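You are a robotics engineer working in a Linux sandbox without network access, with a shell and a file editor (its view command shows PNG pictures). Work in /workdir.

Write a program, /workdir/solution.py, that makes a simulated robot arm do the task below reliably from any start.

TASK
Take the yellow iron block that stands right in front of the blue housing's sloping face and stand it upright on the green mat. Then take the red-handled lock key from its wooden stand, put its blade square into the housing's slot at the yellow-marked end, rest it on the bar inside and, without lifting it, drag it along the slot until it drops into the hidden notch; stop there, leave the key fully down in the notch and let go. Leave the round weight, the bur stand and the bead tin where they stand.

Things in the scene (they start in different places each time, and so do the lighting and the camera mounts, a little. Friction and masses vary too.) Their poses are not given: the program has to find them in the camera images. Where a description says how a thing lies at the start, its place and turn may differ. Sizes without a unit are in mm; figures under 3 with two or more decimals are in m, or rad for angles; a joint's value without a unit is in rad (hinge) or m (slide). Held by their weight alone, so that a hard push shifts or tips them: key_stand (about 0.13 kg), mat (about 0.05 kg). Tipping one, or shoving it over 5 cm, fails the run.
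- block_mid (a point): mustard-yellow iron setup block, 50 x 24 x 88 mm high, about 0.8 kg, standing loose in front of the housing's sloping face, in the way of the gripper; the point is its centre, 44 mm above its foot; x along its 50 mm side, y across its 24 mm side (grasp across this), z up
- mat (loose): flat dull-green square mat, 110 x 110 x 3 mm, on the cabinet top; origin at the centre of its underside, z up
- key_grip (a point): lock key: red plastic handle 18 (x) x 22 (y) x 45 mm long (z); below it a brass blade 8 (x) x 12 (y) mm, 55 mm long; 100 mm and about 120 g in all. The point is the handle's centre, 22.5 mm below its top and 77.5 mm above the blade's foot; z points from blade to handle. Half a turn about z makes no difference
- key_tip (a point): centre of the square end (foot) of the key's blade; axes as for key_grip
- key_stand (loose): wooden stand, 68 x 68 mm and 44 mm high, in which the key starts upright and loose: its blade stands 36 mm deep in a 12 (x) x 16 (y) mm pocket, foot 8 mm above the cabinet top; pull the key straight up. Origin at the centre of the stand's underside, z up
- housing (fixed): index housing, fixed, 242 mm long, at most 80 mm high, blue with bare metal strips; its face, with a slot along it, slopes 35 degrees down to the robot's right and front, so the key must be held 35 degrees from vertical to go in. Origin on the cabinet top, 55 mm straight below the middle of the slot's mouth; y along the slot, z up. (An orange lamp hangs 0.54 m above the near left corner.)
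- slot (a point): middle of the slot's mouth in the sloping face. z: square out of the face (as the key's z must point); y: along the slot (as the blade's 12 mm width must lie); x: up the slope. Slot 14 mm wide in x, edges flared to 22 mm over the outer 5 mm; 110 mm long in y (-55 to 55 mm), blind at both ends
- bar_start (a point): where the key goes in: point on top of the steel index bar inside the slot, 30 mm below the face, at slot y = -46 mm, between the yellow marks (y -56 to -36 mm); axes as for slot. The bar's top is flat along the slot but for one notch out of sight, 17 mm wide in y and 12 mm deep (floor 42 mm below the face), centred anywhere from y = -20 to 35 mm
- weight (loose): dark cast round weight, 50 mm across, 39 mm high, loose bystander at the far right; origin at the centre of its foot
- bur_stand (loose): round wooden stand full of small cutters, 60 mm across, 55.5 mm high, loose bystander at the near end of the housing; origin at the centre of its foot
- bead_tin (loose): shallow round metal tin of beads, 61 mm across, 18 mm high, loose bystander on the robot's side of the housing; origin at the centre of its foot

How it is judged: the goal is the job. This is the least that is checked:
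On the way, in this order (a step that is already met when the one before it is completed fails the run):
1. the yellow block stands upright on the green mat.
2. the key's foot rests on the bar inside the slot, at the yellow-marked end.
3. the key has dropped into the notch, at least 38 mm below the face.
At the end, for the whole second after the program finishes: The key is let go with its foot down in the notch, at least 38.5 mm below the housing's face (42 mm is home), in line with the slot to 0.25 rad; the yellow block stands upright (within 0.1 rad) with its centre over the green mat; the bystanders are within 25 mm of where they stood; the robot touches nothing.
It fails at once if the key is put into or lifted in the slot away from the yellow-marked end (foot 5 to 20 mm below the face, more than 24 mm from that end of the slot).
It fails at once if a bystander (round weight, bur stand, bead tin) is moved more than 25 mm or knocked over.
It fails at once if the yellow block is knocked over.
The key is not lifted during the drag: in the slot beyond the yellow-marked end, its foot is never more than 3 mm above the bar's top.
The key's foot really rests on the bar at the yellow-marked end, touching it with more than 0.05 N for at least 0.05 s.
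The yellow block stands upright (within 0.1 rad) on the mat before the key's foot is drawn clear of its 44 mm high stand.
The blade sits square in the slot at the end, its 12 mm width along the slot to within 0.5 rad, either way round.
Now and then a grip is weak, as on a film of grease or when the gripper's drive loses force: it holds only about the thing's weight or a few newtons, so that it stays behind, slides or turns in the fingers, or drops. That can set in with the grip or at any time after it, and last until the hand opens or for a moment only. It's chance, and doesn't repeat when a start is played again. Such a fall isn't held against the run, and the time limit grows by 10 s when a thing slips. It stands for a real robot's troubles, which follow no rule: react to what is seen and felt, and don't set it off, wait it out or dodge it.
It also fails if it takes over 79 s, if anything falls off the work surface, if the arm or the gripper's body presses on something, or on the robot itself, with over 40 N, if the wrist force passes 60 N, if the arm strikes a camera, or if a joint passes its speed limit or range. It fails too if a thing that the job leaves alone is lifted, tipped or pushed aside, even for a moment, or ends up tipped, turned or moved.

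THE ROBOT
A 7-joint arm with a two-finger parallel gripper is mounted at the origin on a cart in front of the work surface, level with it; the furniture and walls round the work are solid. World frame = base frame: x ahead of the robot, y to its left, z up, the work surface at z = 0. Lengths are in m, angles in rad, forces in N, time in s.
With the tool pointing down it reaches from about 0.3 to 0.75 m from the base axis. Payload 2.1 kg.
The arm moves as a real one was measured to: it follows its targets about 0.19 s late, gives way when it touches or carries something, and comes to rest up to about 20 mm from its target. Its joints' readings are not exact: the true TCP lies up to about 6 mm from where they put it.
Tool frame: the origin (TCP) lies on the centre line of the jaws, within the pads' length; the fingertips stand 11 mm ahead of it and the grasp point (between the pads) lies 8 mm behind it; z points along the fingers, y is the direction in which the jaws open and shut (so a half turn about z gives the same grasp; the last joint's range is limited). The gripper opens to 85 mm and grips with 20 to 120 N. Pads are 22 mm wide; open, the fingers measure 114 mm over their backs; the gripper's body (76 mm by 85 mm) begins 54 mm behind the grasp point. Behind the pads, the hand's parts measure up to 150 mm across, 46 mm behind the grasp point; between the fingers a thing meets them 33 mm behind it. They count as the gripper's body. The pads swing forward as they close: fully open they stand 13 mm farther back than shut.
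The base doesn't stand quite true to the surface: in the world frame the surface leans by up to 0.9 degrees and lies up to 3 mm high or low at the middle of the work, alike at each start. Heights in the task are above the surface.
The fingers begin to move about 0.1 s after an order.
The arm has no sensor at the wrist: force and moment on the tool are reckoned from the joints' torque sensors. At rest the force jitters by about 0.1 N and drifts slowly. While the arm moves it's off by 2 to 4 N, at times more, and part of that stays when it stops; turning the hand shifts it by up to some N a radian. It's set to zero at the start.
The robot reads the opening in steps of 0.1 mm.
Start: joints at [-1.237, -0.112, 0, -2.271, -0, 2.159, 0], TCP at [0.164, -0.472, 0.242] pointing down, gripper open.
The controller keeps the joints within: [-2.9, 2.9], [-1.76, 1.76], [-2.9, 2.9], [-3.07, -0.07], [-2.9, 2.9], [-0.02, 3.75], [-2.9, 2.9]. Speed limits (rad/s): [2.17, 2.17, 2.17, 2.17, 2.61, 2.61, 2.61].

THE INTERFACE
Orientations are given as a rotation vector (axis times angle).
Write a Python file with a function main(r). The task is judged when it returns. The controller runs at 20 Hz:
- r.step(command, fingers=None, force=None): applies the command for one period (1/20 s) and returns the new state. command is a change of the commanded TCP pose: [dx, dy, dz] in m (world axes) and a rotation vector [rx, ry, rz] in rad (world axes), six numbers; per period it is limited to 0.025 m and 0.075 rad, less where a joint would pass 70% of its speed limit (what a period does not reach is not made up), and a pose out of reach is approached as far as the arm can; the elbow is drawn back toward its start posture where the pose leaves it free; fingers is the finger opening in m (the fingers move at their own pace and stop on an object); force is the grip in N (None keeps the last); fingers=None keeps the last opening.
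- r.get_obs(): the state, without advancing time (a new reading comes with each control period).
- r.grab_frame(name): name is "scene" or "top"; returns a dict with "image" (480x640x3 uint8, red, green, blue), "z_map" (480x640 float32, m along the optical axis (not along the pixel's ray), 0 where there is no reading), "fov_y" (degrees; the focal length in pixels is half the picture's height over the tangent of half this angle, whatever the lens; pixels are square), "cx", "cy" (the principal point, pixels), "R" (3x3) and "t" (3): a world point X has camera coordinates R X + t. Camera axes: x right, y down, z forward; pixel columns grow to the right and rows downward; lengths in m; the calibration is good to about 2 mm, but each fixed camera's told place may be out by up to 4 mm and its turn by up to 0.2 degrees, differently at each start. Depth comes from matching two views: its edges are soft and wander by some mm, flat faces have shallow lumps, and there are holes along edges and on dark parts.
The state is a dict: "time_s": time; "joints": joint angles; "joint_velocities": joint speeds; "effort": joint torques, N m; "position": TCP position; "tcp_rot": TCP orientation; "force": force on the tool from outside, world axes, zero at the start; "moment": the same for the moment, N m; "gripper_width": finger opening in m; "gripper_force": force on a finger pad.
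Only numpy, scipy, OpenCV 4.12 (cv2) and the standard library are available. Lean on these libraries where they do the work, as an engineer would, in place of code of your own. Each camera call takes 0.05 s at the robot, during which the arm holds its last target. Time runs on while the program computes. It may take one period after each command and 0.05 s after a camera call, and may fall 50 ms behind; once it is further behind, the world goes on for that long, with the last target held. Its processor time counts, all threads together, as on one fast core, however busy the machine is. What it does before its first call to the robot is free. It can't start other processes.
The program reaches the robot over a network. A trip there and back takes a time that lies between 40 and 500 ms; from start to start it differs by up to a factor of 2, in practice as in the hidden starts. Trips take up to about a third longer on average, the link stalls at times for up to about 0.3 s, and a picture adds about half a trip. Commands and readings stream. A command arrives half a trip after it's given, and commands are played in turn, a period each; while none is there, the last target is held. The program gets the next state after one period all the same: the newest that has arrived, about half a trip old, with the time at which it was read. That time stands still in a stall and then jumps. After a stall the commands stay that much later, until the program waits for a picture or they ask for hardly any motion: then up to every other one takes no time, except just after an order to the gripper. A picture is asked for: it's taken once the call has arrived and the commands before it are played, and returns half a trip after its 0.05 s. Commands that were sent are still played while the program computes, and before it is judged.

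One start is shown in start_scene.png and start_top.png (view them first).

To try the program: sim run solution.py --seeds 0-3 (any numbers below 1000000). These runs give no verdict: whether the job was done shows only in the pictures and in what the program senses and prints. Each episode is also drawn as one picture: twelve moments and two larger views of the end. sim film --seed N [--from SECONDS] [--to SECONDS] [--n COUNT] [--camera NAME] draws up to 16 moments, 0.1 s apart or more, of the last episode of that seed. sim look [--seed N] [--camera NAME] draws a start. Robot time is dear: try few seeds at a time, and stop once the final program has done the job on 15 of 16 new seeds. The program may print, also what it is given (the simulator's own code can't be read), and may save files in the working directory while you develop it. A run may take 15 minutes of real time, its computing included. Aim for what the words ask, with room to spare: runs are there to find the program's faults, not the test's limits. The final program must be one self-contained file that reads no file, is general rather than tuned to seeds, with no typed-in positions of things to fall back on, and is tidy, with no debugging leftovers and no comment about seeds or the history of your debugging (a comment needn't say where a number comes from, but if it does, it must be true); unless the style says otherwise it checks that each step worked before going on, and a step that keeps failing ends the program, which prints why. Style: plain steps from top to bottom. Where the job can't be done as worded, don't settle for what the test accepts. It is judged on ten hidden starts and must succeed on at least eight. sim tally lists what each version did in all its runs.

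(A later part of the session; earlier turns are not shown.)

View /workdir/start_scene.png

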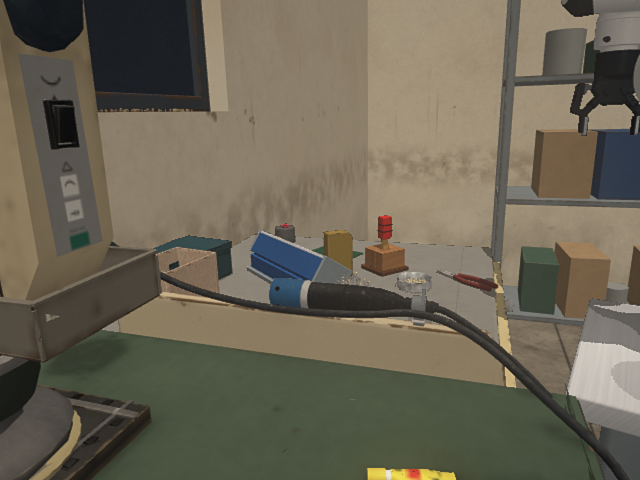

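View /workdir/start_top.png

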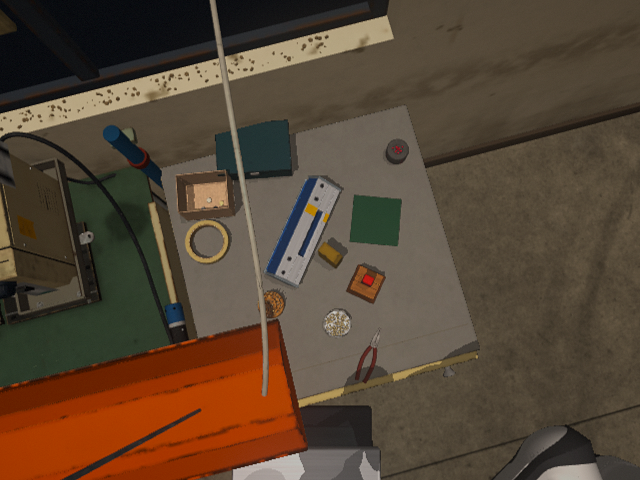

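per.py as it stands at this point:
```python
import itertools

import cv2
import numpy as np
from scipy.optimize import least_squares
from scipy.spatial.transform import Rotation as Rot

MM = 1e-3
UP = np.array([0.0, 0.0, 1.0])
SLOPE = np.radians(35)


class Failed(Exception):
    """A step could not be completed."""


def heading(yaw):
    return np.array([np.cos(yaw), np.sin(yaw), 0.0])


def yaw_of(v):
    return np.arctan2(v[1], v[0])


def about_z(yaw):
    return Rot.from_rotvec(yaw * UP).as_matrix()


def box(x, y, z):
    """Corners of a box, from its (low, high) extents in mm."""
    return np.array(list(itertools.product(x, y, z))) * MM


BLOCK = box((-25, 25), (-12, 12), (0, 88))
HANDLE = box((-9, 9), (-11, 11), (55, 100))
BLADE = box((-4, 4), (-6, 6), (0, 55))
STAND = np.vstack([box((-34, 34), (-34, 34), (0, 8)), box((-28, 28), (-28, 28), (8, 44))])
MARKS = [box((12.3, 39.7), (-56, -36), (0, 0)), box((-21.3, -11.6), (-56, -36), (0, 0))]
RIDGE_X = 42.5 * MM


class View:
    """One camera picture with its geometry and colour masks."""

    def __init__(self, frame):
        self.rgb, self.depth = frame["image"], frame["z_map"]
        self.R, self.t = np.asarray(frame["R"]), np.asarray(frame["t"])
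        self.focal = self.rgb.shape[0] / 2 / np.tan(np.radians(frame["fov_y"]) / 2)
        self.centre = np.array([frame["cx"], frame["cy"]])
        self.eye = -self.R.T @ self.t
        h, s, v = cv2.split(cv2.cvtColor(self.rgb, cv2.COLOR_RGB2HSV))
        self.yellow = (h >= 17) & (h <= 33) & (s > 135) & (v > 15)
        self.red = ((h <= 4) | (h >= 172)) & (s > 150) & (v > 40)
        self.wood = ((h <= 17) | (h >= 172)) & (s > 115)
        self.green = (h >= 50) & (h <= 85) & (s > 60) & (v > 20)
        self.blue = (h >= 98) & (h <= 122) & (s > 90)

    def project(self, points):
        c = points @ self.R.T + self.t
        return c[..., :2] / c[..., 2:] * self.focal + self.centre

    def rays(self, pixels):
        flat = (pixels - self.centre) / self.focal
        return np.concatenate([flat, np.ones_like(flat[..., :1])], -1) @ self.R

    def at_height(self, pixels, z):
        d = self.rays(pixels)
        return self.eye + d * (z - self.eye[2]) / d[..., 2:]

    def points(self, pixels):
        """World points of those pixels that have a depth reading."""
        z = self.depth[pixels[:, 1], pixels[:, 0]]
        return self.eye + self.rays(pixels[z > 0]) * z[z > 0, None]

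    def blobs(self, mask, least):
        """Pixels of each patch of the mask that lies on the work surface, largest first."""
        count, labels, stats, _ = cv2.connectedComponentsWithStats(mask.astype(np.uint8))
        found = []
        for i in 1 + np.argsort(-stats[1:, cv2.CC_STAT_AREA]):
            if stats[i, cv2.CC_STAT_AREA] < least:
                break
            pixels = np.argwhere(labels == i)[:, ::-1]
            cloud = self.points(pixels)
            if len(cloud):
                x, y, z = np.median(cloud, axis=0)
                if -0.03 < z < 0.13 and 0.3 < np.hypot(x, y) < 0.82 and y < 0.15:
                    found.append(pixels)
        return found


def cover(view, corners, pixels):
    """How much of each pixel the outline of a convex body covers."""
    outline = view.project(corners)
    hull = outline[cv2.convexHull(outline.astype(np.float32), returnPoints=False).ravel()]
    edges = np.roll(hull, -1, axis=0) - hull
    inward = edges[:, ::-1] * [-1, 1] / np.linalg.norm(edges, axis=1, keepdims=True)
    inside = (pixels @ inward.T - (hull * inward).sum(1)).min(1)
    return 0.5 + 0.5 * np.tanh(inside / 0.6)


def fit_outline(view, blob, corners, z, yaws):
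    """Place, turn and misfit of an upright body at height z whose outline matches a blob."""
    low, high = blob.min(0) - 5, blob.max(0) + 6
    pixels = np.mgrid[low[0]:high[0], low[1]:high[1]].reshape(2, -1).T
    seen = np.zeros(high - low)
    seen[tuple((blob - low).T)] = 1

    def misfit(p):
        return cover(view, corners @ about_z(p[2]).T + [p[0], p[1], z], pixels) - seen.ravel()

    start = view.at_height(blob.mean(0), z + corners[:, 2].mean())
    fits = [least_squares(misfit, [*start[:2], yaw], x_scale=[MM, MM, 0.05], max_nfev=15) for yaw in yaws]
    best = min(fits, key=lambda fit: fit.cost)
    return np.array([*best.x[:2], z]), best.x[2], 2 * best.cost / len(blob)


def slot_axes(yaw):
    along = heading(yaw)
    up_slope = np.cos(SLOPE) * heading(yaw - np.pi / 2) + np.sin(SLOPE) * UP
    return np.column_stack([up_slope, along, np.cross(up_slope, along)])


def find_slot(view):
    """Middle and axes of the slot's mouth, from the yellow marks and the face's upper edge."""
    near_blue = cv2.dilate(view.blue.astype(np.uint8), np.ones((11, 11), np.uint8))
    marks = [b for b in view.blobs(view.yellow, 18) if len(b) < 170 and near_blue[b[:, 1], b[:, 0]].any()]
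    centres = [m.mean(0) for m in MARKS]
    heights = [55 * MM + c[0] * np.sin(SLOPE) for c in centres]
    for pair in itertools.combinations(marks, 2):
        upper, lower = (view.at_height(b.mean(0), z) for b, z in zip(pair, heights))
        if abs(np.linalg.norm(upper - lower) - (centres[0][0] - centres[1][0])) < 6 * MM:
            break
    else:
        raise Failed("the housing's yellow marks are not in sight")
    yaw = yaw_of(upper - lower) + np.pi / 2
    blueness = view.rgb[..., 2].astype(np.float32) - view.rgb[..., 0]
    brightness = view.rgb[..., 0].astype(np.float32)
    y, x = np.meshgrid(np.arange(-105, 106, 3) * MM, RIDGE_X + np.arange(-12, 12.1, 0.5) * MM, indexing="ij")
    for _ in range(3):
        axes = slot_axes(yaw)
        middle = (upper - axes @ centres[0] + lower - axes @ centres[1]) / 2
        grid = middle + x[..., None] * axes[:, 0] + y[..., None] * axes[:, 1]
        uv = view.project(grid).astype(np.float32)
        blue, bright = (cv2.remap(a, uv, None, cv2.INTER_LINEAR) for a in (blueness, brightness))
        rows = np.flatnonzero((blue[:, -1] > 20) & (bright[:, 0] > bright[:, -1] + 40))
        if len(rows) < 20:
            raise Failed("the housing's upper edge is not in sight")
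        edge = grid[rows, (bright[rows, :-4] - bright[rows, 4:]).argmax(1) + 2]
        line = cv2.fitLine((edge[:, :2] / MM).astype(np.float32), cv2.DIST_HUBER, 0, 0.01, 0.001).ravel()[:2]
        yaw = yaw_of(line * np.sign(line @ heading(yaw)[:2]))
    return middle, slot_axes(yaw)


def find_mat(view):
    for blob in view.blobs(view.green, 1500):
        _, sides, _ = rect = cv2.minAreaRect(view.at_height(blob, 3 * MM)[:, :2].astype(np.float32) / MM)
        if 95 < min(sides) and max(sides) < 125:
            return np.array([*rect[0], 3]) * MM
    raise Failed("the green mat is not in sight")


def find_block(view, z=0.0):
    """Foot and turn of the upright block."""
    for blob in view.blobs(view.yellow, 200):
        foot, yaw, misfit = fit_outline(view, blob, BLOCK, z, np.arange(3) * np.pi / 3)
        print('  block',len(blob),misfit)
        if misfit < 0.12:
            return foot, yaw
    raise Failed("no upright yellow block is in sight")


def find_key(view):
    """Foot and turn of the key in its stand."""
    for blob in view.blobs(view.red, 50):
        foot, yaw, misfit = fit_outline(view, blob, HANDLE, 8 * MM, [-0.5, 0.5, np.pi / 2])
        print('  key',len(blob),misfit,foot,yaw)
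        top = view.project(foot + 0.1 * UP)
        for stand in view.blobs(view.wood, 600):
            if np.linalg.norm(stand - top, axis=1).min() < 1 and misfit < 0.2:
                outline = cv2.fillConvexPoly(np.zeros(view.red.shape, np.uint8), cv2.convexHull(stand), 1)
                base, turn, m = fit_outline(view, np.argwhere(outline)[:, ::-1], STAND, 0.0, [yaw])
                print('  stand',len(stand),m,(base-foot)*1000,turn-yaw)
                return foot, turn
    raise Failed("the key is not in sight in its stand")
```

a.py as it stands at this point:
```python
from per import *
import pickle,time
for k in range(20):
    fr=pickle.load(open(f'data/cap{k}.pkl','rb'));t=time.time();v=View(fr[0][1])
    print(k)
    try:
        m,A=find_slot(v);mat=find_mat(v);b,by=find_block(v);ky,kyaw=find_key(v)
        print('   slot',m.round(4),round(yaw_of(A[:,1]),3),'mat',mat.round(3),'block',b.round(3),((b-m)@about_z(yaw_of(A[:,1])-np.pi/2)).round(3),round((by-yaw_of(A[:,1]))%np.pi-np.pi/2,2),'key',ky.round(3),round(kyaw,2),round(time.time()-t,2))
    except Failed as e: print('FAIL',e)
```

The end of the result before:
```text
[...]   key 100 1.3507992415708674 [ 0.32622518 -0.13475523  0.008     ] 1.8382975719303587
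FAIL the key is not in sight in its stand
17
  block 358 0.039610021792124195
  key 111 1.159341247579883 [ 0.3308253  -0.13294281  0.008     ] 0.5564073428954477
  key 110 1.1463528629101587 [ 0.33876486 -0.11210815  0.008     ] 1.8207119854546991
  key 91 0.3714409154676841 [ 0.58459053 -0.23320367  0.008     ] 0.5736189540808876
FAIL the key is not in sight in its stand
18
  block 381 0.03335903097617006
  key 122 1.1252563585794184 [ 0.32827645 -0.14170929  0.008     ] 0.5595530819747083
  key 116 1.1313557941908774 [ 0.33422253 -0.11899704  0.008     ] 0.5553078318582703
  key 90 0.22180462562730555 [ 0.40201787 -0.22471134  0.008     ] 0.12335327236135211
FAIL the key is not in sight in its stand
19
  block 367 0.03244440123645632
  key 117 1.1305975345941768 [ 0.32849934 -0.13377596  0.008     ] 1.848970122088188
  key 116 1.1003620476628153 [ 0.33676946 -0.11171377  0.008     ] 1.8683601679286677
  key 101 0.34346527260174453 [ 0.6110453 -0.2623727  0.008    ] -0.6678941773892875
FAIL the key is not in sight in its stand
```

```bash
cd /workdir; python - <<'E'
s=open('per.py').read()
s=s.replace('''        h, s, v = cv2.split(cv2.cvtColor(self.rgb, cv2.COLOR_RGB2HSV))
        self.yellow = (h >= 17) & (h <= 33) & (s > 135) & (v > 15)
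        self.red = ((h <= 4) | (h >= 172)) & (s > 150) & (v > 40)
        self.wood = ((h <= 17) | (h >= 172)) & (s > 115)
''','''        sample = np.mgrid[0:640:8, 0:480:8].reshape(2, -1).T
        sample = sample[self.depth[sample[:, 1], sample[:, 0]] > 0]
        x, y, z = self.points(sample).T
        top = sample[(abs(z) < 0.015) & (np.hypot(x, y) < 0.82) & (y < 0.1)]
        grey = np.median(self.rgb[top[:, 1], top[:, 0]], axis=0)
        self.rgb = cv2.transform(self.rgb, np.diag(grey.min() / grey))
        h, s, v = cv2.split(cv2.cvtColor(self.rgb, cv2.COLOR_RGB2HSV))
        self.yellow = (h >= 16) & (h <= 38) & (s > 90) & (v > 10)
        self.red = ((h <= 4) | (h >= 170)) & (s > 130) & (v > 30)
        self.wood = ((h <= 19) | (h >= 170)) & (s > 80)
''')
s=s[:s.index('def find_key')]+'''def find_stand(view):
    """Foot and turn of the key's stand; the handle in it tells its long side."""
    for blob in view.blobs(view.wood, 600):
        handle = blob[view.red[blob[:, 1], blob[:, 0]]]
        outline = cv2.fillConvexPoly(np.zeros(view.red.shape, np.uint8), cv2.convexHull(blob), 1)
        foot, yaw, misfit = fit_outline(view, np.argwhere(outline)[:, ::-1], STAND, 0.0, [-0.4, 0.4])
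        print('  stand',len(blob),len(handle),misfit)
        if misfit < 0.06 and len(handle) > 50:
            return foot, (yaw + np.pi / 4) % (np.pi / 2) - np.pi / 4
    raise Failed("the key is not in sight in its stand")
'''
open('per.py','w').write(s)
E
sed -i 's/find_key/find_stand/' a.py; cat >> a.py <<'E'
ims=[]
for k in range(20):
    v=View(pickle.load(open(f'data/cap{k}.pkl','rb'))[0][1]);im=v.rgb[...,::-1]//2
    im[v.wood]=(0,100,200);im[v.yellow]=(0,255,255);im[v.red]=(0,0,255);im[v.green]=(0,255,0);im[v.blue]=(255,0,0)
    ims.append(cv2.resize(im[110:390,210:470],None,fx=1.5,fy=1.5,interpolation=0))
cv2.imwrite('pics/all.png',np.vstack([np.hstack(ims[i:i+5]) for i in range(0,20,5)]))
E
python a.py
```

View /workdir/pics/all.png

```text
0
  block 443 0.03032953539625509
  stand 912 98 0.020042097449902062
   slot [ 0.6562 -0.0734  0.055 ] 2.9 mat [ 0.435 -0.26   0.003] block [ 0.67  -0.136  0.   ] [-0.057 -0.028 -0.055] 0.01 key [ 0.544 -0.155  0.   ] -0.5 0.22
1
  block 347 0.027529624009917663
  stand 925 106 0.01707408668247715
   slot [0.5694 0.0064 0.055 ] 2.556 mat [ 0.599 -0.18   0.003] block [ 0.524 -0.033  0.   ] [-0.058  0.016 -0.055] -0.22 key [ 0.397 -0.235  0.   ] -0.59 0.2
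2
  block 1366 0.9760107333676348
  block 372 0.03625766055874566
  stand 897 94 0.021366137581212717
   slot [0.5835 0.0464 0.055 ] 2.751 mat [ 0.487 -0.266  0.003] block [ 0.583 -0.014  0.   ] [-0.056 -0.023 -0.055] -0.0 key [ 0.529 -0.138  0.   ] -0.18 0.5
3
  block 333 0.030908797396120548
  stand 951 119 0.019473985155527326
   slot [0.5818 0.0596 0.055 ] 2.523 mat [ 0.635 -0.162  0.003] block [0.52  0.033 0.   ] [-0.058  0.035 -0.055] -0.29 key [ 0.467 -0.267  0.   ] -0.01 0.14
4
  block 404 0.03521920467005322
  stand 984 96 0.0170341600009661
   slot [ 0.6094 -0.0434  0.055 ] 2.866 mat [ 0.63  -0.239  0.003] block [ 0.607 -0.102  0.   ] [-0.057 -0.014 -0.055] -0.26 key [ 0.391 -0.262  0.   ] -0.1 0.15
5
  block 373 0.03983128823661068
  stand 928 90 0.018963680439432137
   slot [ 0.626  -0.0643  0.055 ] 2.632 mat [ 0.605 -0.203  0.003] block [ 0.563 -0.098  0.   ] [-0.06   0.039 -0.055] -0.17 key [ 0.423 -0.303  0.   ] -0.35 0.15
6
  block 343 0.12086642801529213
FAIL no upright yellow block is in sight
7
  block 390 0.03159667114908703
  stand 929 105 0.016135997462288717
   slot [0.6153 0.0058 0.055 ] 2.612 mat [ 0.415 -0.27   0.003] block [ 0.585 -0.041  0.   ] [-0.056  0.002 -0.055] -0.13 key [ 0.673 -0.197  0.   ] 0.64 0.17
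8
  block 1091 1.029207567000555
  block 425 0.03626477901332909
  stand 949 92 0.020542723291375877
   slot [ 0.658  -0.0788  0.055 ] 2.829 mat [ 0.561 -0.245  0.003] block [ 0.639 -0.136  0.   ] [-0.06   0.    -0.055] -0.25 key [ 0.388 -0.269  0.   ] 0.43 0.5
9
  block 417 0.028102630463466234
  stand 924 119 0.02033332222576852
   slot [ 0.6182 -0.06    0.055 ] 2.533 mat [ 0.533 -0.216  0.003] block [ 0.576 -0.097  0.   ] [-0.055  0.013 -0.055] 0.0 key [ 0.661 -0.228  0.   ] 0.3 0.17
10
  block 374 0.03281000728117344
  stand 879 98 0.01760175662537718
   slot [0.5747 0.0104 0.055 ] 2.831 mat [ 0.475 -0.233  0.003] block [ 0.554 -0.046  0.   ] [-0.06   0.003 -0.055] -0.15 key [ 0.687 -0.118  0.   ] 0.43 0.17
11
  block 1318 0.970349301762131
  block 360 0.031782497969801385
  stand 871 110 0.02234858440269662
   slot [ 0.6123 -0.0512  0.055 ] 2.577 mat [ 0.441 -0.265  0.003] block [ 0.551 -0.081  0.   ] [-0.058  0.036 -0.055] -0.09 key [ 0.621 -0.211  0.   ] 0.18 0.5
12
  block 1050 1.059429799422972
  block 335 0.036548856438317734
  stand 888 90 0.01859026200562791
   slot [0.5715 0.0532 0.055 ] 2.589 mat [ 0.691 -0.125  0.003] block [0.517 0.022 0.   ] [-0.055  0.03  -0.055] 0.02 key [ 0.481 -0.167  0.   ] -0.08 0.46
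13
  block 401 0.02829350460176206
  stand 929 120 0.023510662879024674
   slot [ 0.5929 -0.0082  0.055 ] 2.867 mat [ 0.511 -0.194  0.003] block [ 0.568 -0.061  0.   ] [-0.058  0.01  -0.055] -0.27 key [ 0.652 -0.148  0.   ] 0.05 0.16
14
  block 314 0.1959452353972033
FAIL no upright yellow block is in sight
15
  block 1411 0.9813506469931684
  block 376 0.030255254838285648
  stand 914 103 0.01661634302412548
   slot [ 0.6321 -0.0341  0.055 ] 2.624 mat [ 0.633 -0.25   0.003] block [ 0.571 -0.063  0.   ] [-0.055  0.039 -0.055] 0.19 key [ 0.503 -0.173  0.   ] 0.35 0.51
16
  block 1318 0.9880098553439862
  block 361 0.0426798159247675
  stand 900 102 0.016840352107672076
   slot [ 0.5856 -0.0221  0.055 ] 2.905 mat [ 0.464 -0.254  0.003] block [ 0.545 -0.069  0.   ] [-0.055  0.029 -0.055] 0.1 key [ 0.599 -0.157  0.   ] 0.38 0.48
17
  block 365 0.03200836237597085
  stand 881 95 0.02125914614357042
   slot [ 0.5961 -0.1006  0.055 ] 2.549 mat [ 0.447 -0.248  0.003] block [ 0.536 -0.131  0.   ] [-0.059  0.033 -0.055] -0.05 key [ 0.583 -0.232  0.   ] 0.41 0.15
18
  block 385 0.03154494316726699
  stand 924 93 0.01851278705755087
   slot [ 0.6251 -0.0888  0.055 ] 2.66 mat [ 0.608 -0.249  0.003] block [ 0.574 -0.13   0.   ] [-0.06   0.026 -0.055] 0.12 key [ 0.402 -0.224  0.   ] 0.07 0.18
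19
  block 367 0.03244440123645632
  stand 906 104 0.023012972785414733
   slot [ 0.5558 -0.0404  0.055 ] 2.554 mat [ 0.47  -0.241  0.003] block [ 0.542 -0.1    0.   ] [-0.058 -0.022 -0.055] 0.15 key [ 0.611 -0.262  0.   ] 0.08 0.17
```

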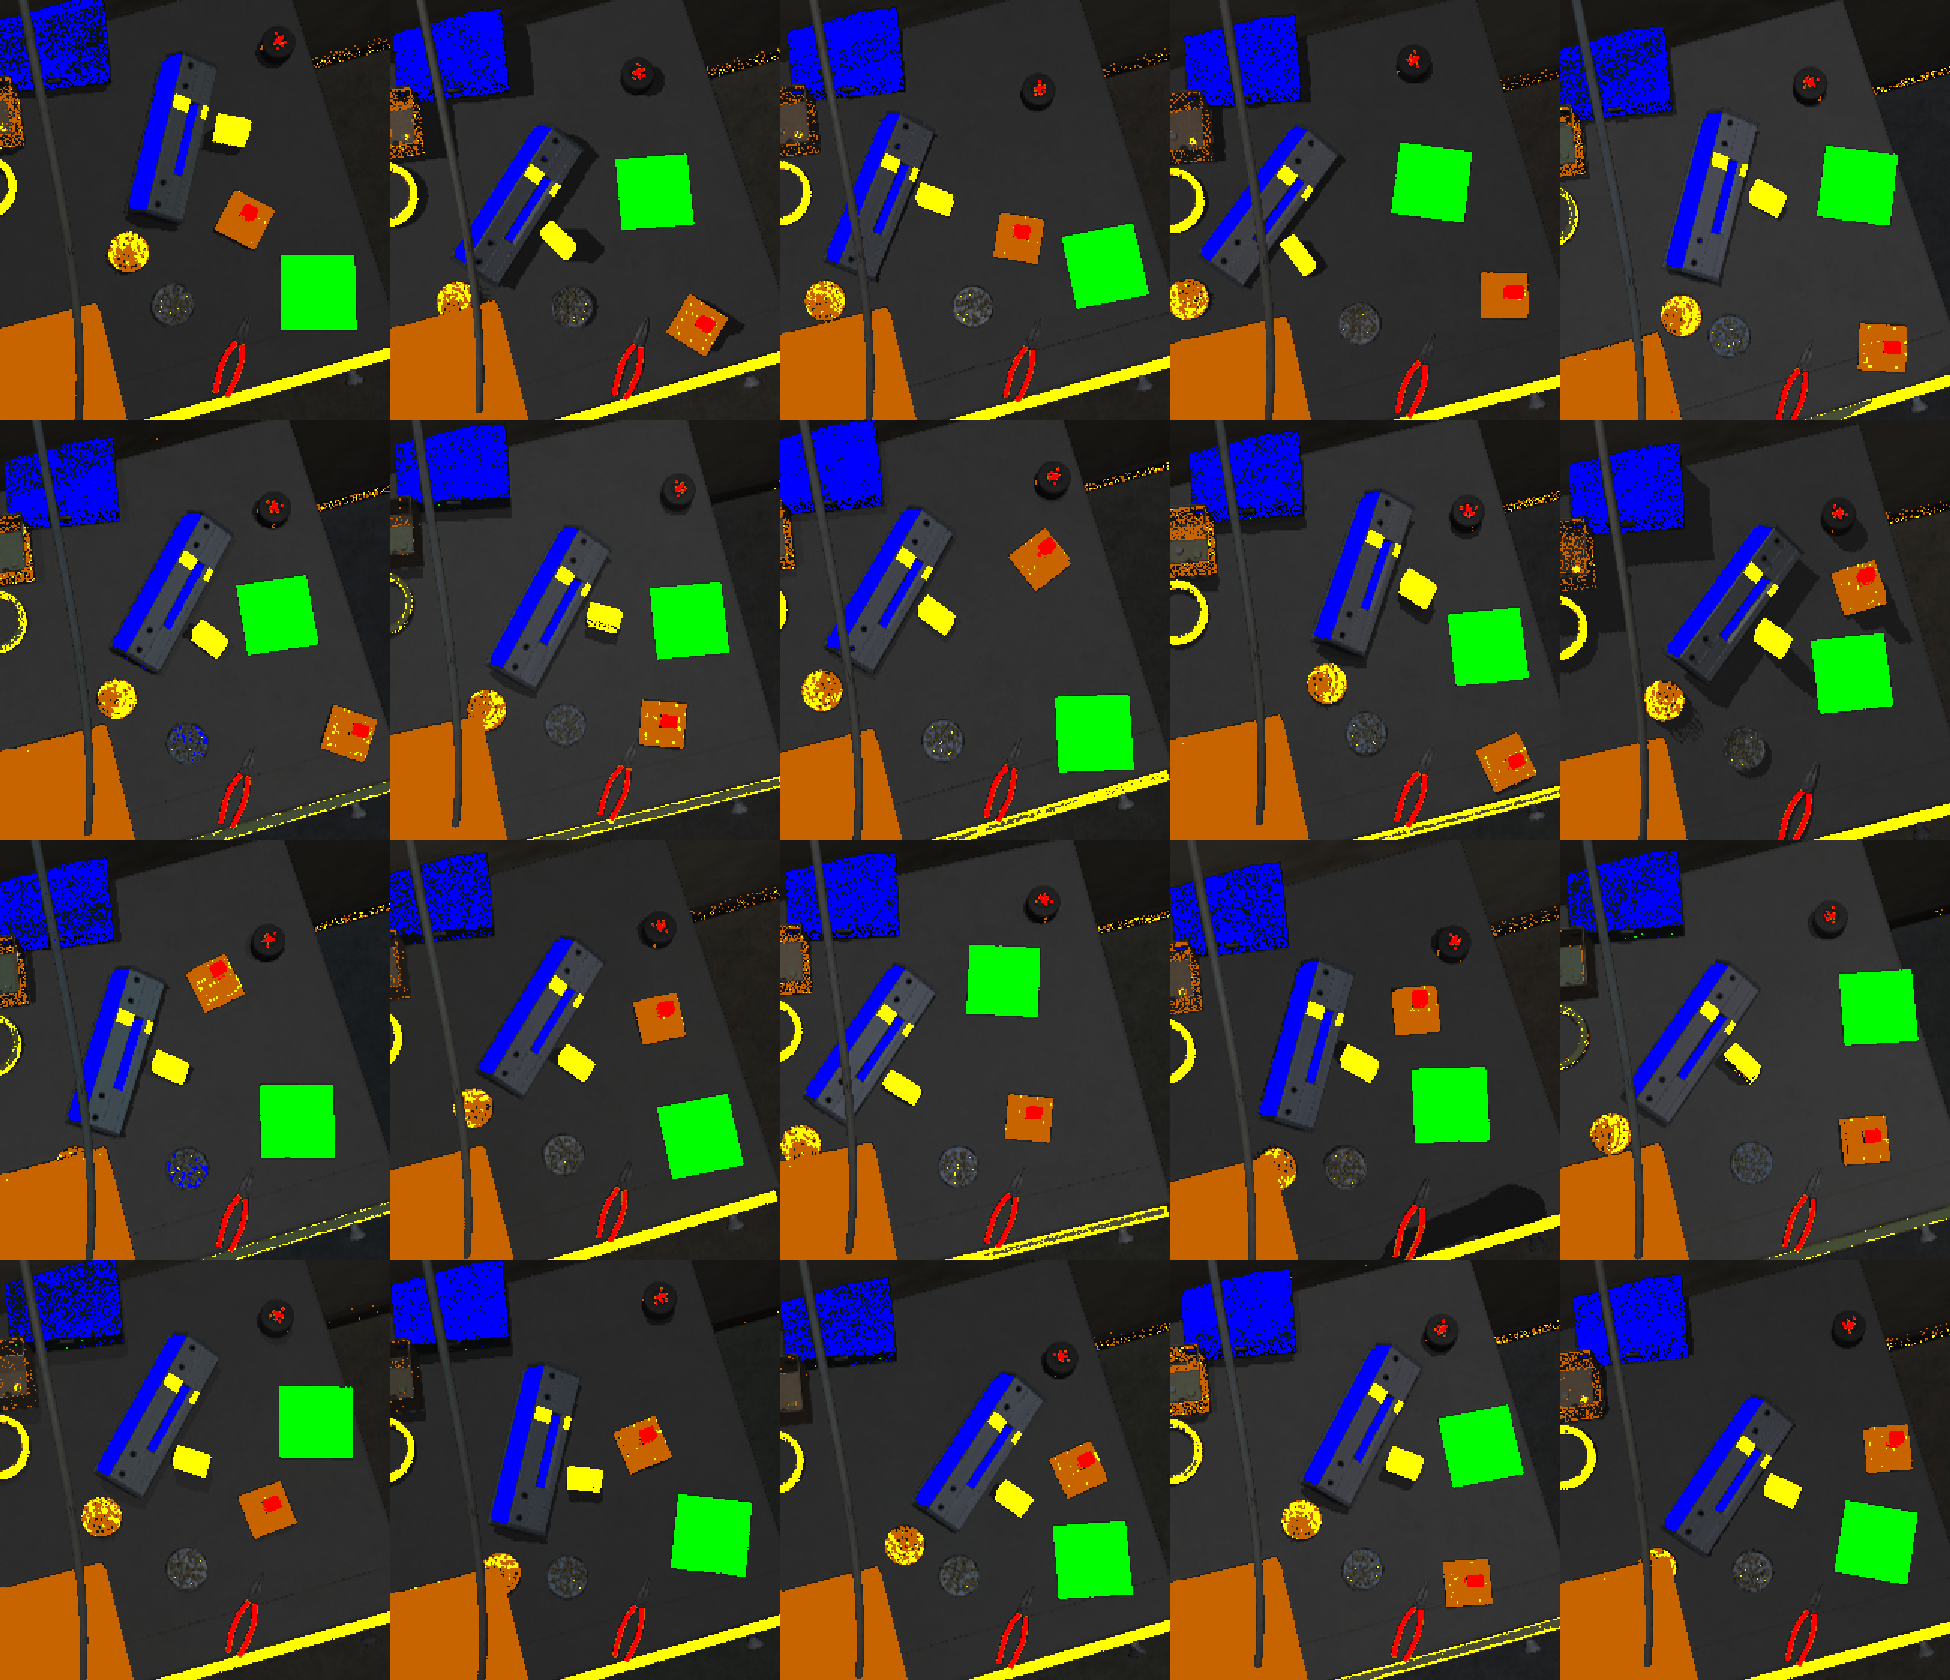

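```bash
cd /workdir; cat > dyn.py <<'E'
import numpy as np, pickle
from scipy.spatial.transform import Rotation as Rot
def main(r):
    o=r.get_obs();L=[];S={'p':o['position'].copy(),'R':Rot.from_rotvec(o['tcp_rot'])};F=[]
    def to(p,R,T,hold=0,**k):
        n=max(1,int(T*20));p0=S['p'].copy();R0=S['R'];w=(R*R0.inv()).as_rotvec()
        for i in range(1,n+1+int(hold*20)):
            s=min(1,i/n);s=s*s*(3-2*s);pn=p0+(np.array(p)-p0)*s;Rn=Rot.from_rotvec(w*s)*R0
            o=r.step(np.r_[pn-S['p'],(Rn*S['R'].inv()).as_rotvec()],**k);S['p']=pn;S['R']=Rn;L.append((pn,Rn.as_rotvec(),o))
        print(round(o['time_s'],2),np.round(p,3),'err',((o['position']-pn)*1000).round(1),(Rot.from_rotvec(o['tcp_rot'])*Rn.inv()).as_rotvec().round(3),'q',o['joints'].round(2),'F',o['force'].round(1),o['gripper_width'])
    D=lambda y:Rot.from_euler('z',y)*Rot.from_euler('x',np.pi)
    R=D(-2.1)
    to([.5,-.15,.2],R,2.5,1.5)
    for d in np.eye(3):
        to(np.array([.5,-.15,.2])+d*.03,R,1.5,.7);to([.5,-.15,.2],R,1.5,.7)
    to([.52,-.08,.16],R,1,1,fingers=0.0)
    F.append((r.grab_frame('top'),r.grab_frame('scene'),r.get_obs()))
    R2=Rot.from_rotvec(np.array([np.cos(2.52),np.sin(2.52),0])*-np.radians(35))*R
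    to([.56,-.04,.17],R2,1.5,1,fingers=.022)
    F.append((r.grab_frame('top'),r.grab_frame('scene'),r.get_obs()))
    pickle.dump((L,F),open('dyn.pkl','wb'))
E
sim run dyn.py --seeds 3; cat > plot.py <<'E'
import numpy as np,cv2
def plot(rows,t,name,W=1800,H=260):
    out=[]
    for lab,Y in rows:
        Y=np.array(Y,float).reshape(len(t),-1);im=np.full((H,W,3),255,np.uint8);lo,hi=Y.min(),Y.max()+1e-9
        X=lambda a:((np.array(a)-t[0])/(t[-1]-t[0])*(W-60)+50).astype(int);V=lambda a:(H-15-(np.array(a)-lo)/(hi-lo)*(H-30)).astype(int)
        st=10**np.floor(np.log10((hi-lo)/2));st*=1 if (hi-lo)/st<10 else 2
        for g in np.arange(np.ceil(lo/st)*st,hi,st): im[V(g),50:]=220;cv2.putText(im,f'{g:.3g}',(0,int(V(g))+4),0,.4,0)
        for g in np.arange(np.ceil(t[0]),t[-1]): im[:,X(g)]=220;cv2.putText(im,f'{g:.0f}',(int(X(g)),H-2),0,.4,0)
        for y,c in zip(Y.T,[(0,0,255),(0,160,0),(255,0,0),(0,0,0),(200,0,200),(0,160,200),(160,160,0)]): cv2.polylines(im,[np.c_[X(t),V(y)].astype(np.int32)],False,c,1,cv2.LINE_AA)
        cv2.putText(im,lab,(60,14),0,.5,0);out.append(im)
    cv2.imwrite(name,np.vstack(out))
E
cat > a.py <<'E'
from plot import *;import pickle
L,F=pickle.load(open('dyn.pkl','rb'));t=[l[2]['time_s'] for l in L];c=np.array([l[0] for l in L]);p=np.array([l[2]['position'] for l in L])
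b=np.array([.5,-.15,.2])
plot([('cmd,pos',np.clip(np.c_[c-b,p-b]*1000,-20,45)),('err',np.clip((p-c)*1000,-30,30)),('F',[l[2]['force'] for l in L]),('w',[l[2]['gripper_width'] for l in L])],t,'pics/p.png')
cv2.imwrite('pics/v.png',np.vstack([np.hstack([x['image'][...,::-1] for x in f[:2]]) for f in F]))
E
python a.py
```

View /workdir/pics/p.png

View /workdir/pics/v.png

```text
seed 3: stopped at 17.86 s: the arm or the gripper's body pressed on something with over 40 N (arm wrist1 on hood_lamp_c0) (17.86 s)
  peaks (forces smoothed over 0.04 s; joint_speed as a share of its limit): {'wrist_N': 6.28, 'joint_speed': 0.42}
  printed:
    3.97 [ 0.5  -0.15  0.2 ] err [ -5.7 -15.5  -6.8] [0.022 0.017 0.001] q [-0.58  0.03  0.26 -2.24  0.01  2.24  1.77] F [-0.4 -0.8 -1.6] 0.085342
    6.17 [ 0.53 -0.15  0.2 ] err [-7.1 -8.8 -3.2] [0.009 0.    0.007] q [-0.42  0.08  0.13 -2.16 -0.    2.24  1.8 ] F [ 0.5 -0.4 -0.6] 0.085342
    8.37 [ 0.5  -0.15  0.2 ] err [  7.8 -13.3  -9.4] [ 0.008  0.02  -0.008] q [-0.37  0.06  0.06 -2.2  -0.    2.24  1.8 ] F [ 0.6 -1.8 -1.2] 0.085342
    10.57 [ 0.5  -0.12  0.2 ] err [  7.7 -43.4  -9.2] [ 0.006  0.02  -0.01 ] q [-0.34  0.06  0.03 -2.2  -0.    2.24  1.8 ] F [-0.2 -0.9 -1.4] 0.085342
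    12.77 [ 0.5  -0.15  0.2 ] err [  7.2 -15.1  -9. ] [ 0.005  0.02  -0.013] q [-0.32  0.06  0.01 -2.2  -0.    2.24  1.8 ] F [ 0.2 -1.  -2. ] 0.085342
    14.97 [ 0.5  -0.15  0.23] err [  6.4 -21.8 -20. ] [ 0.     0.008 -0.025] q [-0.32  0.03 -0.   -2.19 -0.    2.21  1.8 ] F [-0.9 -1.3 -2.1] 0.085342
    17.17 [ 0.5  -0.15  0.2 ] err [ -1.4 -19.7   0.7] [ 0.006  0.027 -0.026] q [-0.32  0.04 -0.01 -2.2  -0.    2.21  1.8 ] F [-0.4 -1.7 -1.2] 0.085342
seed 3 drawn, picture: /workdir/pics/film_21_3.png
1 run
Traceback (most recent call last):
  File "/workdir/a.py", line 2, in <module>
    L,F=pickle.load(open('dyn.pkl','rb'));t=[l[2]['time_s'] for l in L];c=np.array([l[0] for l in L]);p=np.array([l[2]['position'] for l in L])
                    ~~~~^^^^^^^^^^^^^^^^
FileNotFoundError: [Errno 2] No such file or directory: 'dyn.pkl'
```

```text
The path /workdir/pics/p.png does not exist. Please provide a valid path.
```

```text
The path /workdir/pics/v.png does not exist. Please provide a valid path.
```

View /workdir/pics/film_21_3.png

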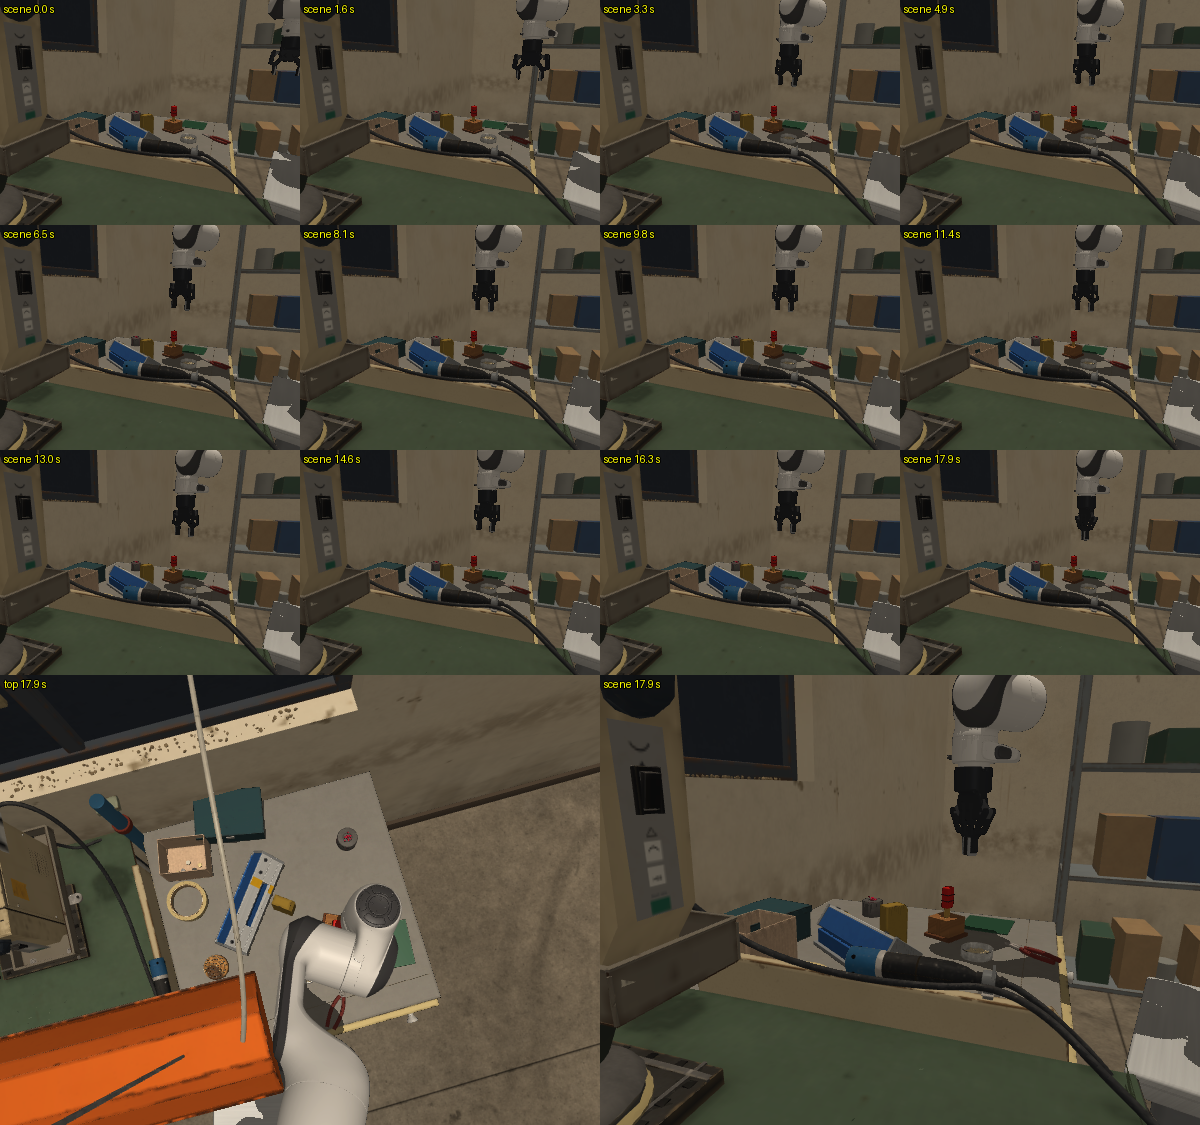

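```bash
cd /workdir; sed -i 's/(s > 90) & (v > 10)/(s > 60) \& (v > 10)/; /print(/d' per.py; cat > kin.py <<'E'
from per import *
DH=[(0,.333,0),(0,0,-1),(0,.316,1),(.0825,0,1),(-.0825,.384,-1),(0,0,1),(.088,0,1)]
TOOL=0.107+0.155
def frames(q):
    T=np.eye(4);out=[]
    for (a,d,s),th in zip(DH,q):
        c=1-abs(s);ct,st=np.cos(th),np.sin(th)
        T=T@np.array([[ct,-st,0,a],[st*c,ct*c,-s,-s*d],[st*s,ct*s,c,c*d],[0,0,0,1]]);out.append(T)
    return out
Q0=np.array([-1.237,-0.112,0,-2.271,0,2.159,0])
def ik(p,R,q=None,q3=0):
    q=(np.array([-.3,.2,0,-2.1,0,2.3,1.2]) if q is None else q).copy();q[2]=q3
    for _ in range(40):
        F=frames(q);t=F[6][:3,3]+TOOL*F[6][:3,2];e=np.r_[p-t,Rot.from_matrix(R@F[6][:3,:3].T).as_rotvec()]
        if np.linalg.norm(e)<1e-4:return q
        J=np.array([np.r_[np.cross(f[:3,2],t-f[:3,3]),f[:3,2]] for f in F]).T;J[:,2]=0
        d=J.T@np.linalg.solve(J@J.T+1e-4*np.eye(6),e);q+=d/max(1,abs(d).max()/.4)
    return q*np.nan
SP=[(2,[0,0,-.08],.062),(2,[.0825,.06,0],.056),(2,[.0825,.02,0],.056),(3,[0,0,.02],.056),(3,[0,0,.06],.056),(3,[-.0825,.1,0],.06),(3,[-.075,.06,0],.06),(3,[-.04,.03,.03],.06),
(4,[0,0,-.23],.06),(4,[0,.03,-.19],.055),(4,[0,.06,-.15],.045),(4,[0,.08,-.11],.04),(4,[0,.09,-.06],.04),(4,[0,.075,0],.056),(4,[0,.03,0],.056),(5,[0,0,0],.056),(5,[.088,.03,0],.054),(5,[.088,-.01,0],.054)]
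def spheres(q):
    F=frames(q);return np.array([F[i][:3,:3]@c+F[i][:3,3] for i,c,_ in SP]),np.array([s[2] for s in SP])
C=np.array([.238,-.016,.54]);LA=about_z(np.radians(14.5))
def clear(q):
    P,r=spheres(q);l=(P-C)@LA
    d=np.maximum(np.maximum(-l,l-[.17,.6,.09]),0);d=np.linalg.norm(d,axis=1)-r;return d.min(),d.argmin()
def tool(out,lean,flip=1):
    z=-(np.cos(lean)*UP+np.sin(lean)*heading(out));y=heading(out-np.pi/2)*flip;return np.c_[np.cross(y,z),y,z]
if __name__=='__main__':
    import pickle
    q=np.array([-1.23701203,-1.08506327e-01,0,-2.27004510,0,2.15918864,0]);F=frames(q)[6];print((np.array([0.163832,-0.47243301,0.24110878])-F[:3,3])@F[:3,:3],Rot.from_matrix(F[:3,:3]).as_rotvec())
    for q in([-0.34,0.06,0.03,-2.2,0,2.24,1.8],[-0.32,0.06,0.01,-2.2,0,2.24,1.8],[-0.32,0.03,0,-2.19,0,2.21,1.8],[-.37,.06,.06,-2.2,0,2.24,1.8],[-0.42,0.08,0.13,-2.16,0,2.24,1.8]):print(clear(np.array(q)))
    S=[]
    for k in range(20):
        v=View(pickle.load(open(f'data/cap{k}.pkl','rb'))[0][1]);m,A=find_slot(v);b,by=find_block(v);ky,kyaw=find_stand(v);mat=find_mat(v)
        n,l,st,_=cv2.connectedComponentsWithStats(v.wood.astype(np.uint8));px=np.argwhere(l==l[400,200])[:,::-1];P=v.at_height(px,.54)@LA;L0=C@LA
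        out=yaw_of(A[:,2]);by=out+(by-out+np.pi/2)%np.pi-np.pi/2;S.append((m,A,b,by,ky,kyaw,mat))
        f=lambda p,R:int(np.nan_to_num(clear(ik(p,R))[0]*1000,nan=-999))
        print(k,((np.r_[P[:,:2].min(0),P[P[:,1]<P[:,1].min()+.02,0].max()]-L0[[0,1,0]])*1000).round(),'blk',b[:2].round(2),[f(b+.08*UP,tool(by,np.radians(a))) for a in(0,20,35,45,55,65)],
         'hover',[f(m+A@[0,-.043,.1],tool(out,np.radians(a))) for a in(35,45,55,65)],'end',[f(m+A@[0,.04,.047],tool(out,np.radians(a))) for a in(35,45,55,65)],'key',[f(ky+.14*UP,tool(kyaw+np.pi,np.radians(a))) for a in(0,-20,20)],'mat',f(mat+.12*UP,tool(0+np.pi,0)))
    pickle.dump(S,open('S.pkl','wb'))
E
python kin.py
```

```text
[-6.61648394e-10 -1.11139682e-05  2.69399995e-01] [-2.55848742  1.8207629   0.00300639]
(np.float64(-0.0004918898573959135), np.int64(5))
(np.float64(-0.0008637056061195636), np.int64(5))
(np.float64(0.004186482206011019), np.int64(5))
(np.float64(6.790736688295357e-05), np.int64(5))
(np.float64(-0.002024413301812772), np.int64(5))
0 [  2.  -9. 180.] blk [ 0.67 -0.14] [-53, -42, -9, 18, 49, 69] hover [-20, 4, 32, 63] end [-51, -34, -11, 17] key [-8, -42, -6] mat 45
1 [  5. -13. 185.] blk [ 0.52 -0.03] [-55, -56, -41, -20, -1, -13] hover [-10, 2, -5, -14] end [-48, -29, -4, -15] key [33, 30, 27] mat -33
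2 [  2. -15. 181.] blk [ 0.58 -0.01] [-55, -35, -34, -40, -49, -35] hover [-16, -22, -31, -38] end [-50, -28, -19, -34] key [-15, -35, -16] mat 17
3 [  6. -13. 184.] blk [0.52 0.03] [-60, -60, -60, -60, -46, -20] hover [-39, -23, -4, -15] end [-60, -60, -39, -17] key [34, -11, 44] mat -53
4 [  1. -10. 178.] blk [ 0.61 -0.1 ] [-50, -41, -42, -41, -24, -1] hover [-46, -30, -8, 16] end [-25, -33, -31, -10] key [50, 29, 40] mat -44
5 [  3. -12. 181.] blk [ 0.56 -0.1 ] [-25, -15, -16, -19, -22, -10] hover [-36, -30, -14, 5] end [-21, -26, -31, -19] key [48, 8, 57] mat -38
6 [  2. -37. 202.] blk [ 0.58 -0.11] [-37, -37, -41, -25, -1, 26] hover [-20, -23, -16, 0] end [-3, -10, -19, -17] key [18, 17, 0] mat -33
7 [  2. -13. 180.] blk [ 0.59 -0.04] [-41, -32, -25, -28, -34, -39] hover [-24, -27, -33, -30] end [-36, -16, -26, -37] key [-55, -2, -48] mat 52
8 [  8. -12. 186.] blk [ 0.64 -0.14] [-56, -56, -44, -26, -5, 19] hover [-23, -1, 24, 54] end [-48, -37, -14, 11] key [55, 38, 75] mat -18
9 [ -2. -12. 177.] blk [ 0.58 -0.1 ] [-32, -23, -25, -28, -26, -8] hover [-23, -25, -19, -4] end [-12, -17, -23, -25] key [-44, 23, -39] mat 0
10 [  1. -13. 181.] blk [ 0.55 -0.05] [-44, -28, -17, -23, -31, -23] hover [-22, -29, -34, -21] end [-25, -11, -23, -33] key [-56, 3, -46] mat 29
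11 [  3. -12. 181.] blk [ 0.55 -0.08] [-28, -19, -9, -13, -19, -15] hover [-23, -26, -21, -5] end [-11, -16, -23, -25] key [-43, -28, -15] mat 40
12 [  3. -10. 181.] blk [0.52 0.02] [-60, -60, -54, -32, -10, -25] hover [-32, -15, -6, -18] end [-60, -53, -28, -17] key [3, -7, -15] mat -55
13 [  2. -26. 186.] blk [ 0.57 -0.06] [-35, -20, -21, -26, -32, -22] hover [-37, -42, -29, -7] end [-14, -23, -34, -28] key [-56, -5, -25] mat 11
14 [  3. -10. 181.] blk [ 0.55 -0.05] [-43, -40, -24, -9, -16, -25] hover [-10, 0, -7, -15] end [-50, -30, -5, -16] key [33, 7, 25] mat -36
15 [  4. -12. 182.] blk [ 0.57 -0.06] [-33, -26, -32, -38, -31, -8] hover [-36, -38, -29, -10] end [-22, -27, -34, -35] key [3, -14, 7] mat -39
16 [  0. -27. 189.] blk [ 0.54 -0.07] [-35, -19, -30, -36, -19, 6] hover [-37, -39, -21, 1] end [-14, -23, -32, -19] key [-25, -56, -2] mat 31
17 [  5.  -9. 183.] blk [ 0.54 -0.13] [-12, -5, -7, -10, -4, 12] hover [-16, -12, 0, 17] end [-5, -9, -13, -3] key [-23, -55, 0] mat 41
18 [  0. -14. 178.] blk [ 0.57 -0.13] [-33, -31, -33, -20, 0, 26] hover [-33, -19, 0, 21] end [-23, -28, -23, -4] key [26, 26, 23] mat -40
19 [  5. -15. 193.] blk [ 0.54 -0.1 ] [-20, -10, -15, -20, -14, 6] hover [9, 4, -1, -1] end [-21, -1, 2, -9] key [-36, -5, -14] mat 30
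```

```bash
cd /workdir; sed -i 's/TOOL=0.107+0.155/TOOL=0.2694/' kin.py; python - <<'E'
s=open('dyn.py').read()
s=s[:s.index('    R=D(-2.1)')]+'''    R=D(-2.1);b=np.array([.52,-.30,.2])
    to(b,R,2,3)
    F.append((r.grab_frame('top'),r.grab_frame('scene'),r.get_obs()))
    for d in np.eye(3)[[1,2]]:
        to(b-d*.03,R,1.2,.5);to(b,R,1.2,.5)
    R2=Rot.from_rotvec(np.array([np.cos(2.6),np.sin(2.6),0])*-np.radians(-45))*R
    b=np.array([.62,-.17,.2])
    to(b+[0,-.1,0],R2,2,0,fingers=.022);to(b,R2,1,5)
    F.append((r.grab_frame('top'),r.grab_frame('scene'),r.get_obs()))
    to(b,R2*Rot.from_euler('z',1.5),1.5,4)
    F.append((r.grab_frame('top'),r.grab_frame('scene'),r.get_obs()))
    pickle.dump((L,F),open('dyn.pkl','wb'))
'''
open('dyn.py','w').write(s)
from kin import *
R=Rot.from_euler('z',-2.1)*Rot.from_euler('x',np.pi);R2=Rot.from_rotvec(np.array([np.cos(2.6),np.sin(2.6),0])*-np.radians(-45))*R
print(R2.as_matrix()[:,2]);q=ik(np.array([.62,-.17,.2]),R2.as_matrix());print(q,clear(q));q=ik(np.array([.52,-.3,.2]),R.as_matrix());print(q,clear(q))
E
```

```text
[-0.36451452 -0.60591185 -0.70710678]
[-0.0094478   0.66540984  0.         -1.37531977 -0.65519785  1.57109914
  2.25303861] (np.float64(-0.046651786306670835), np.int64(1))
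[-5.23278285e-01  2.24350955e-01  0.00000000e+00 -1.95911735e+00
 -3.83482788e-08  2.18346865e+00  1.57672176e+00] (np.float64(0.02082719340989623), np.int64(1))
```

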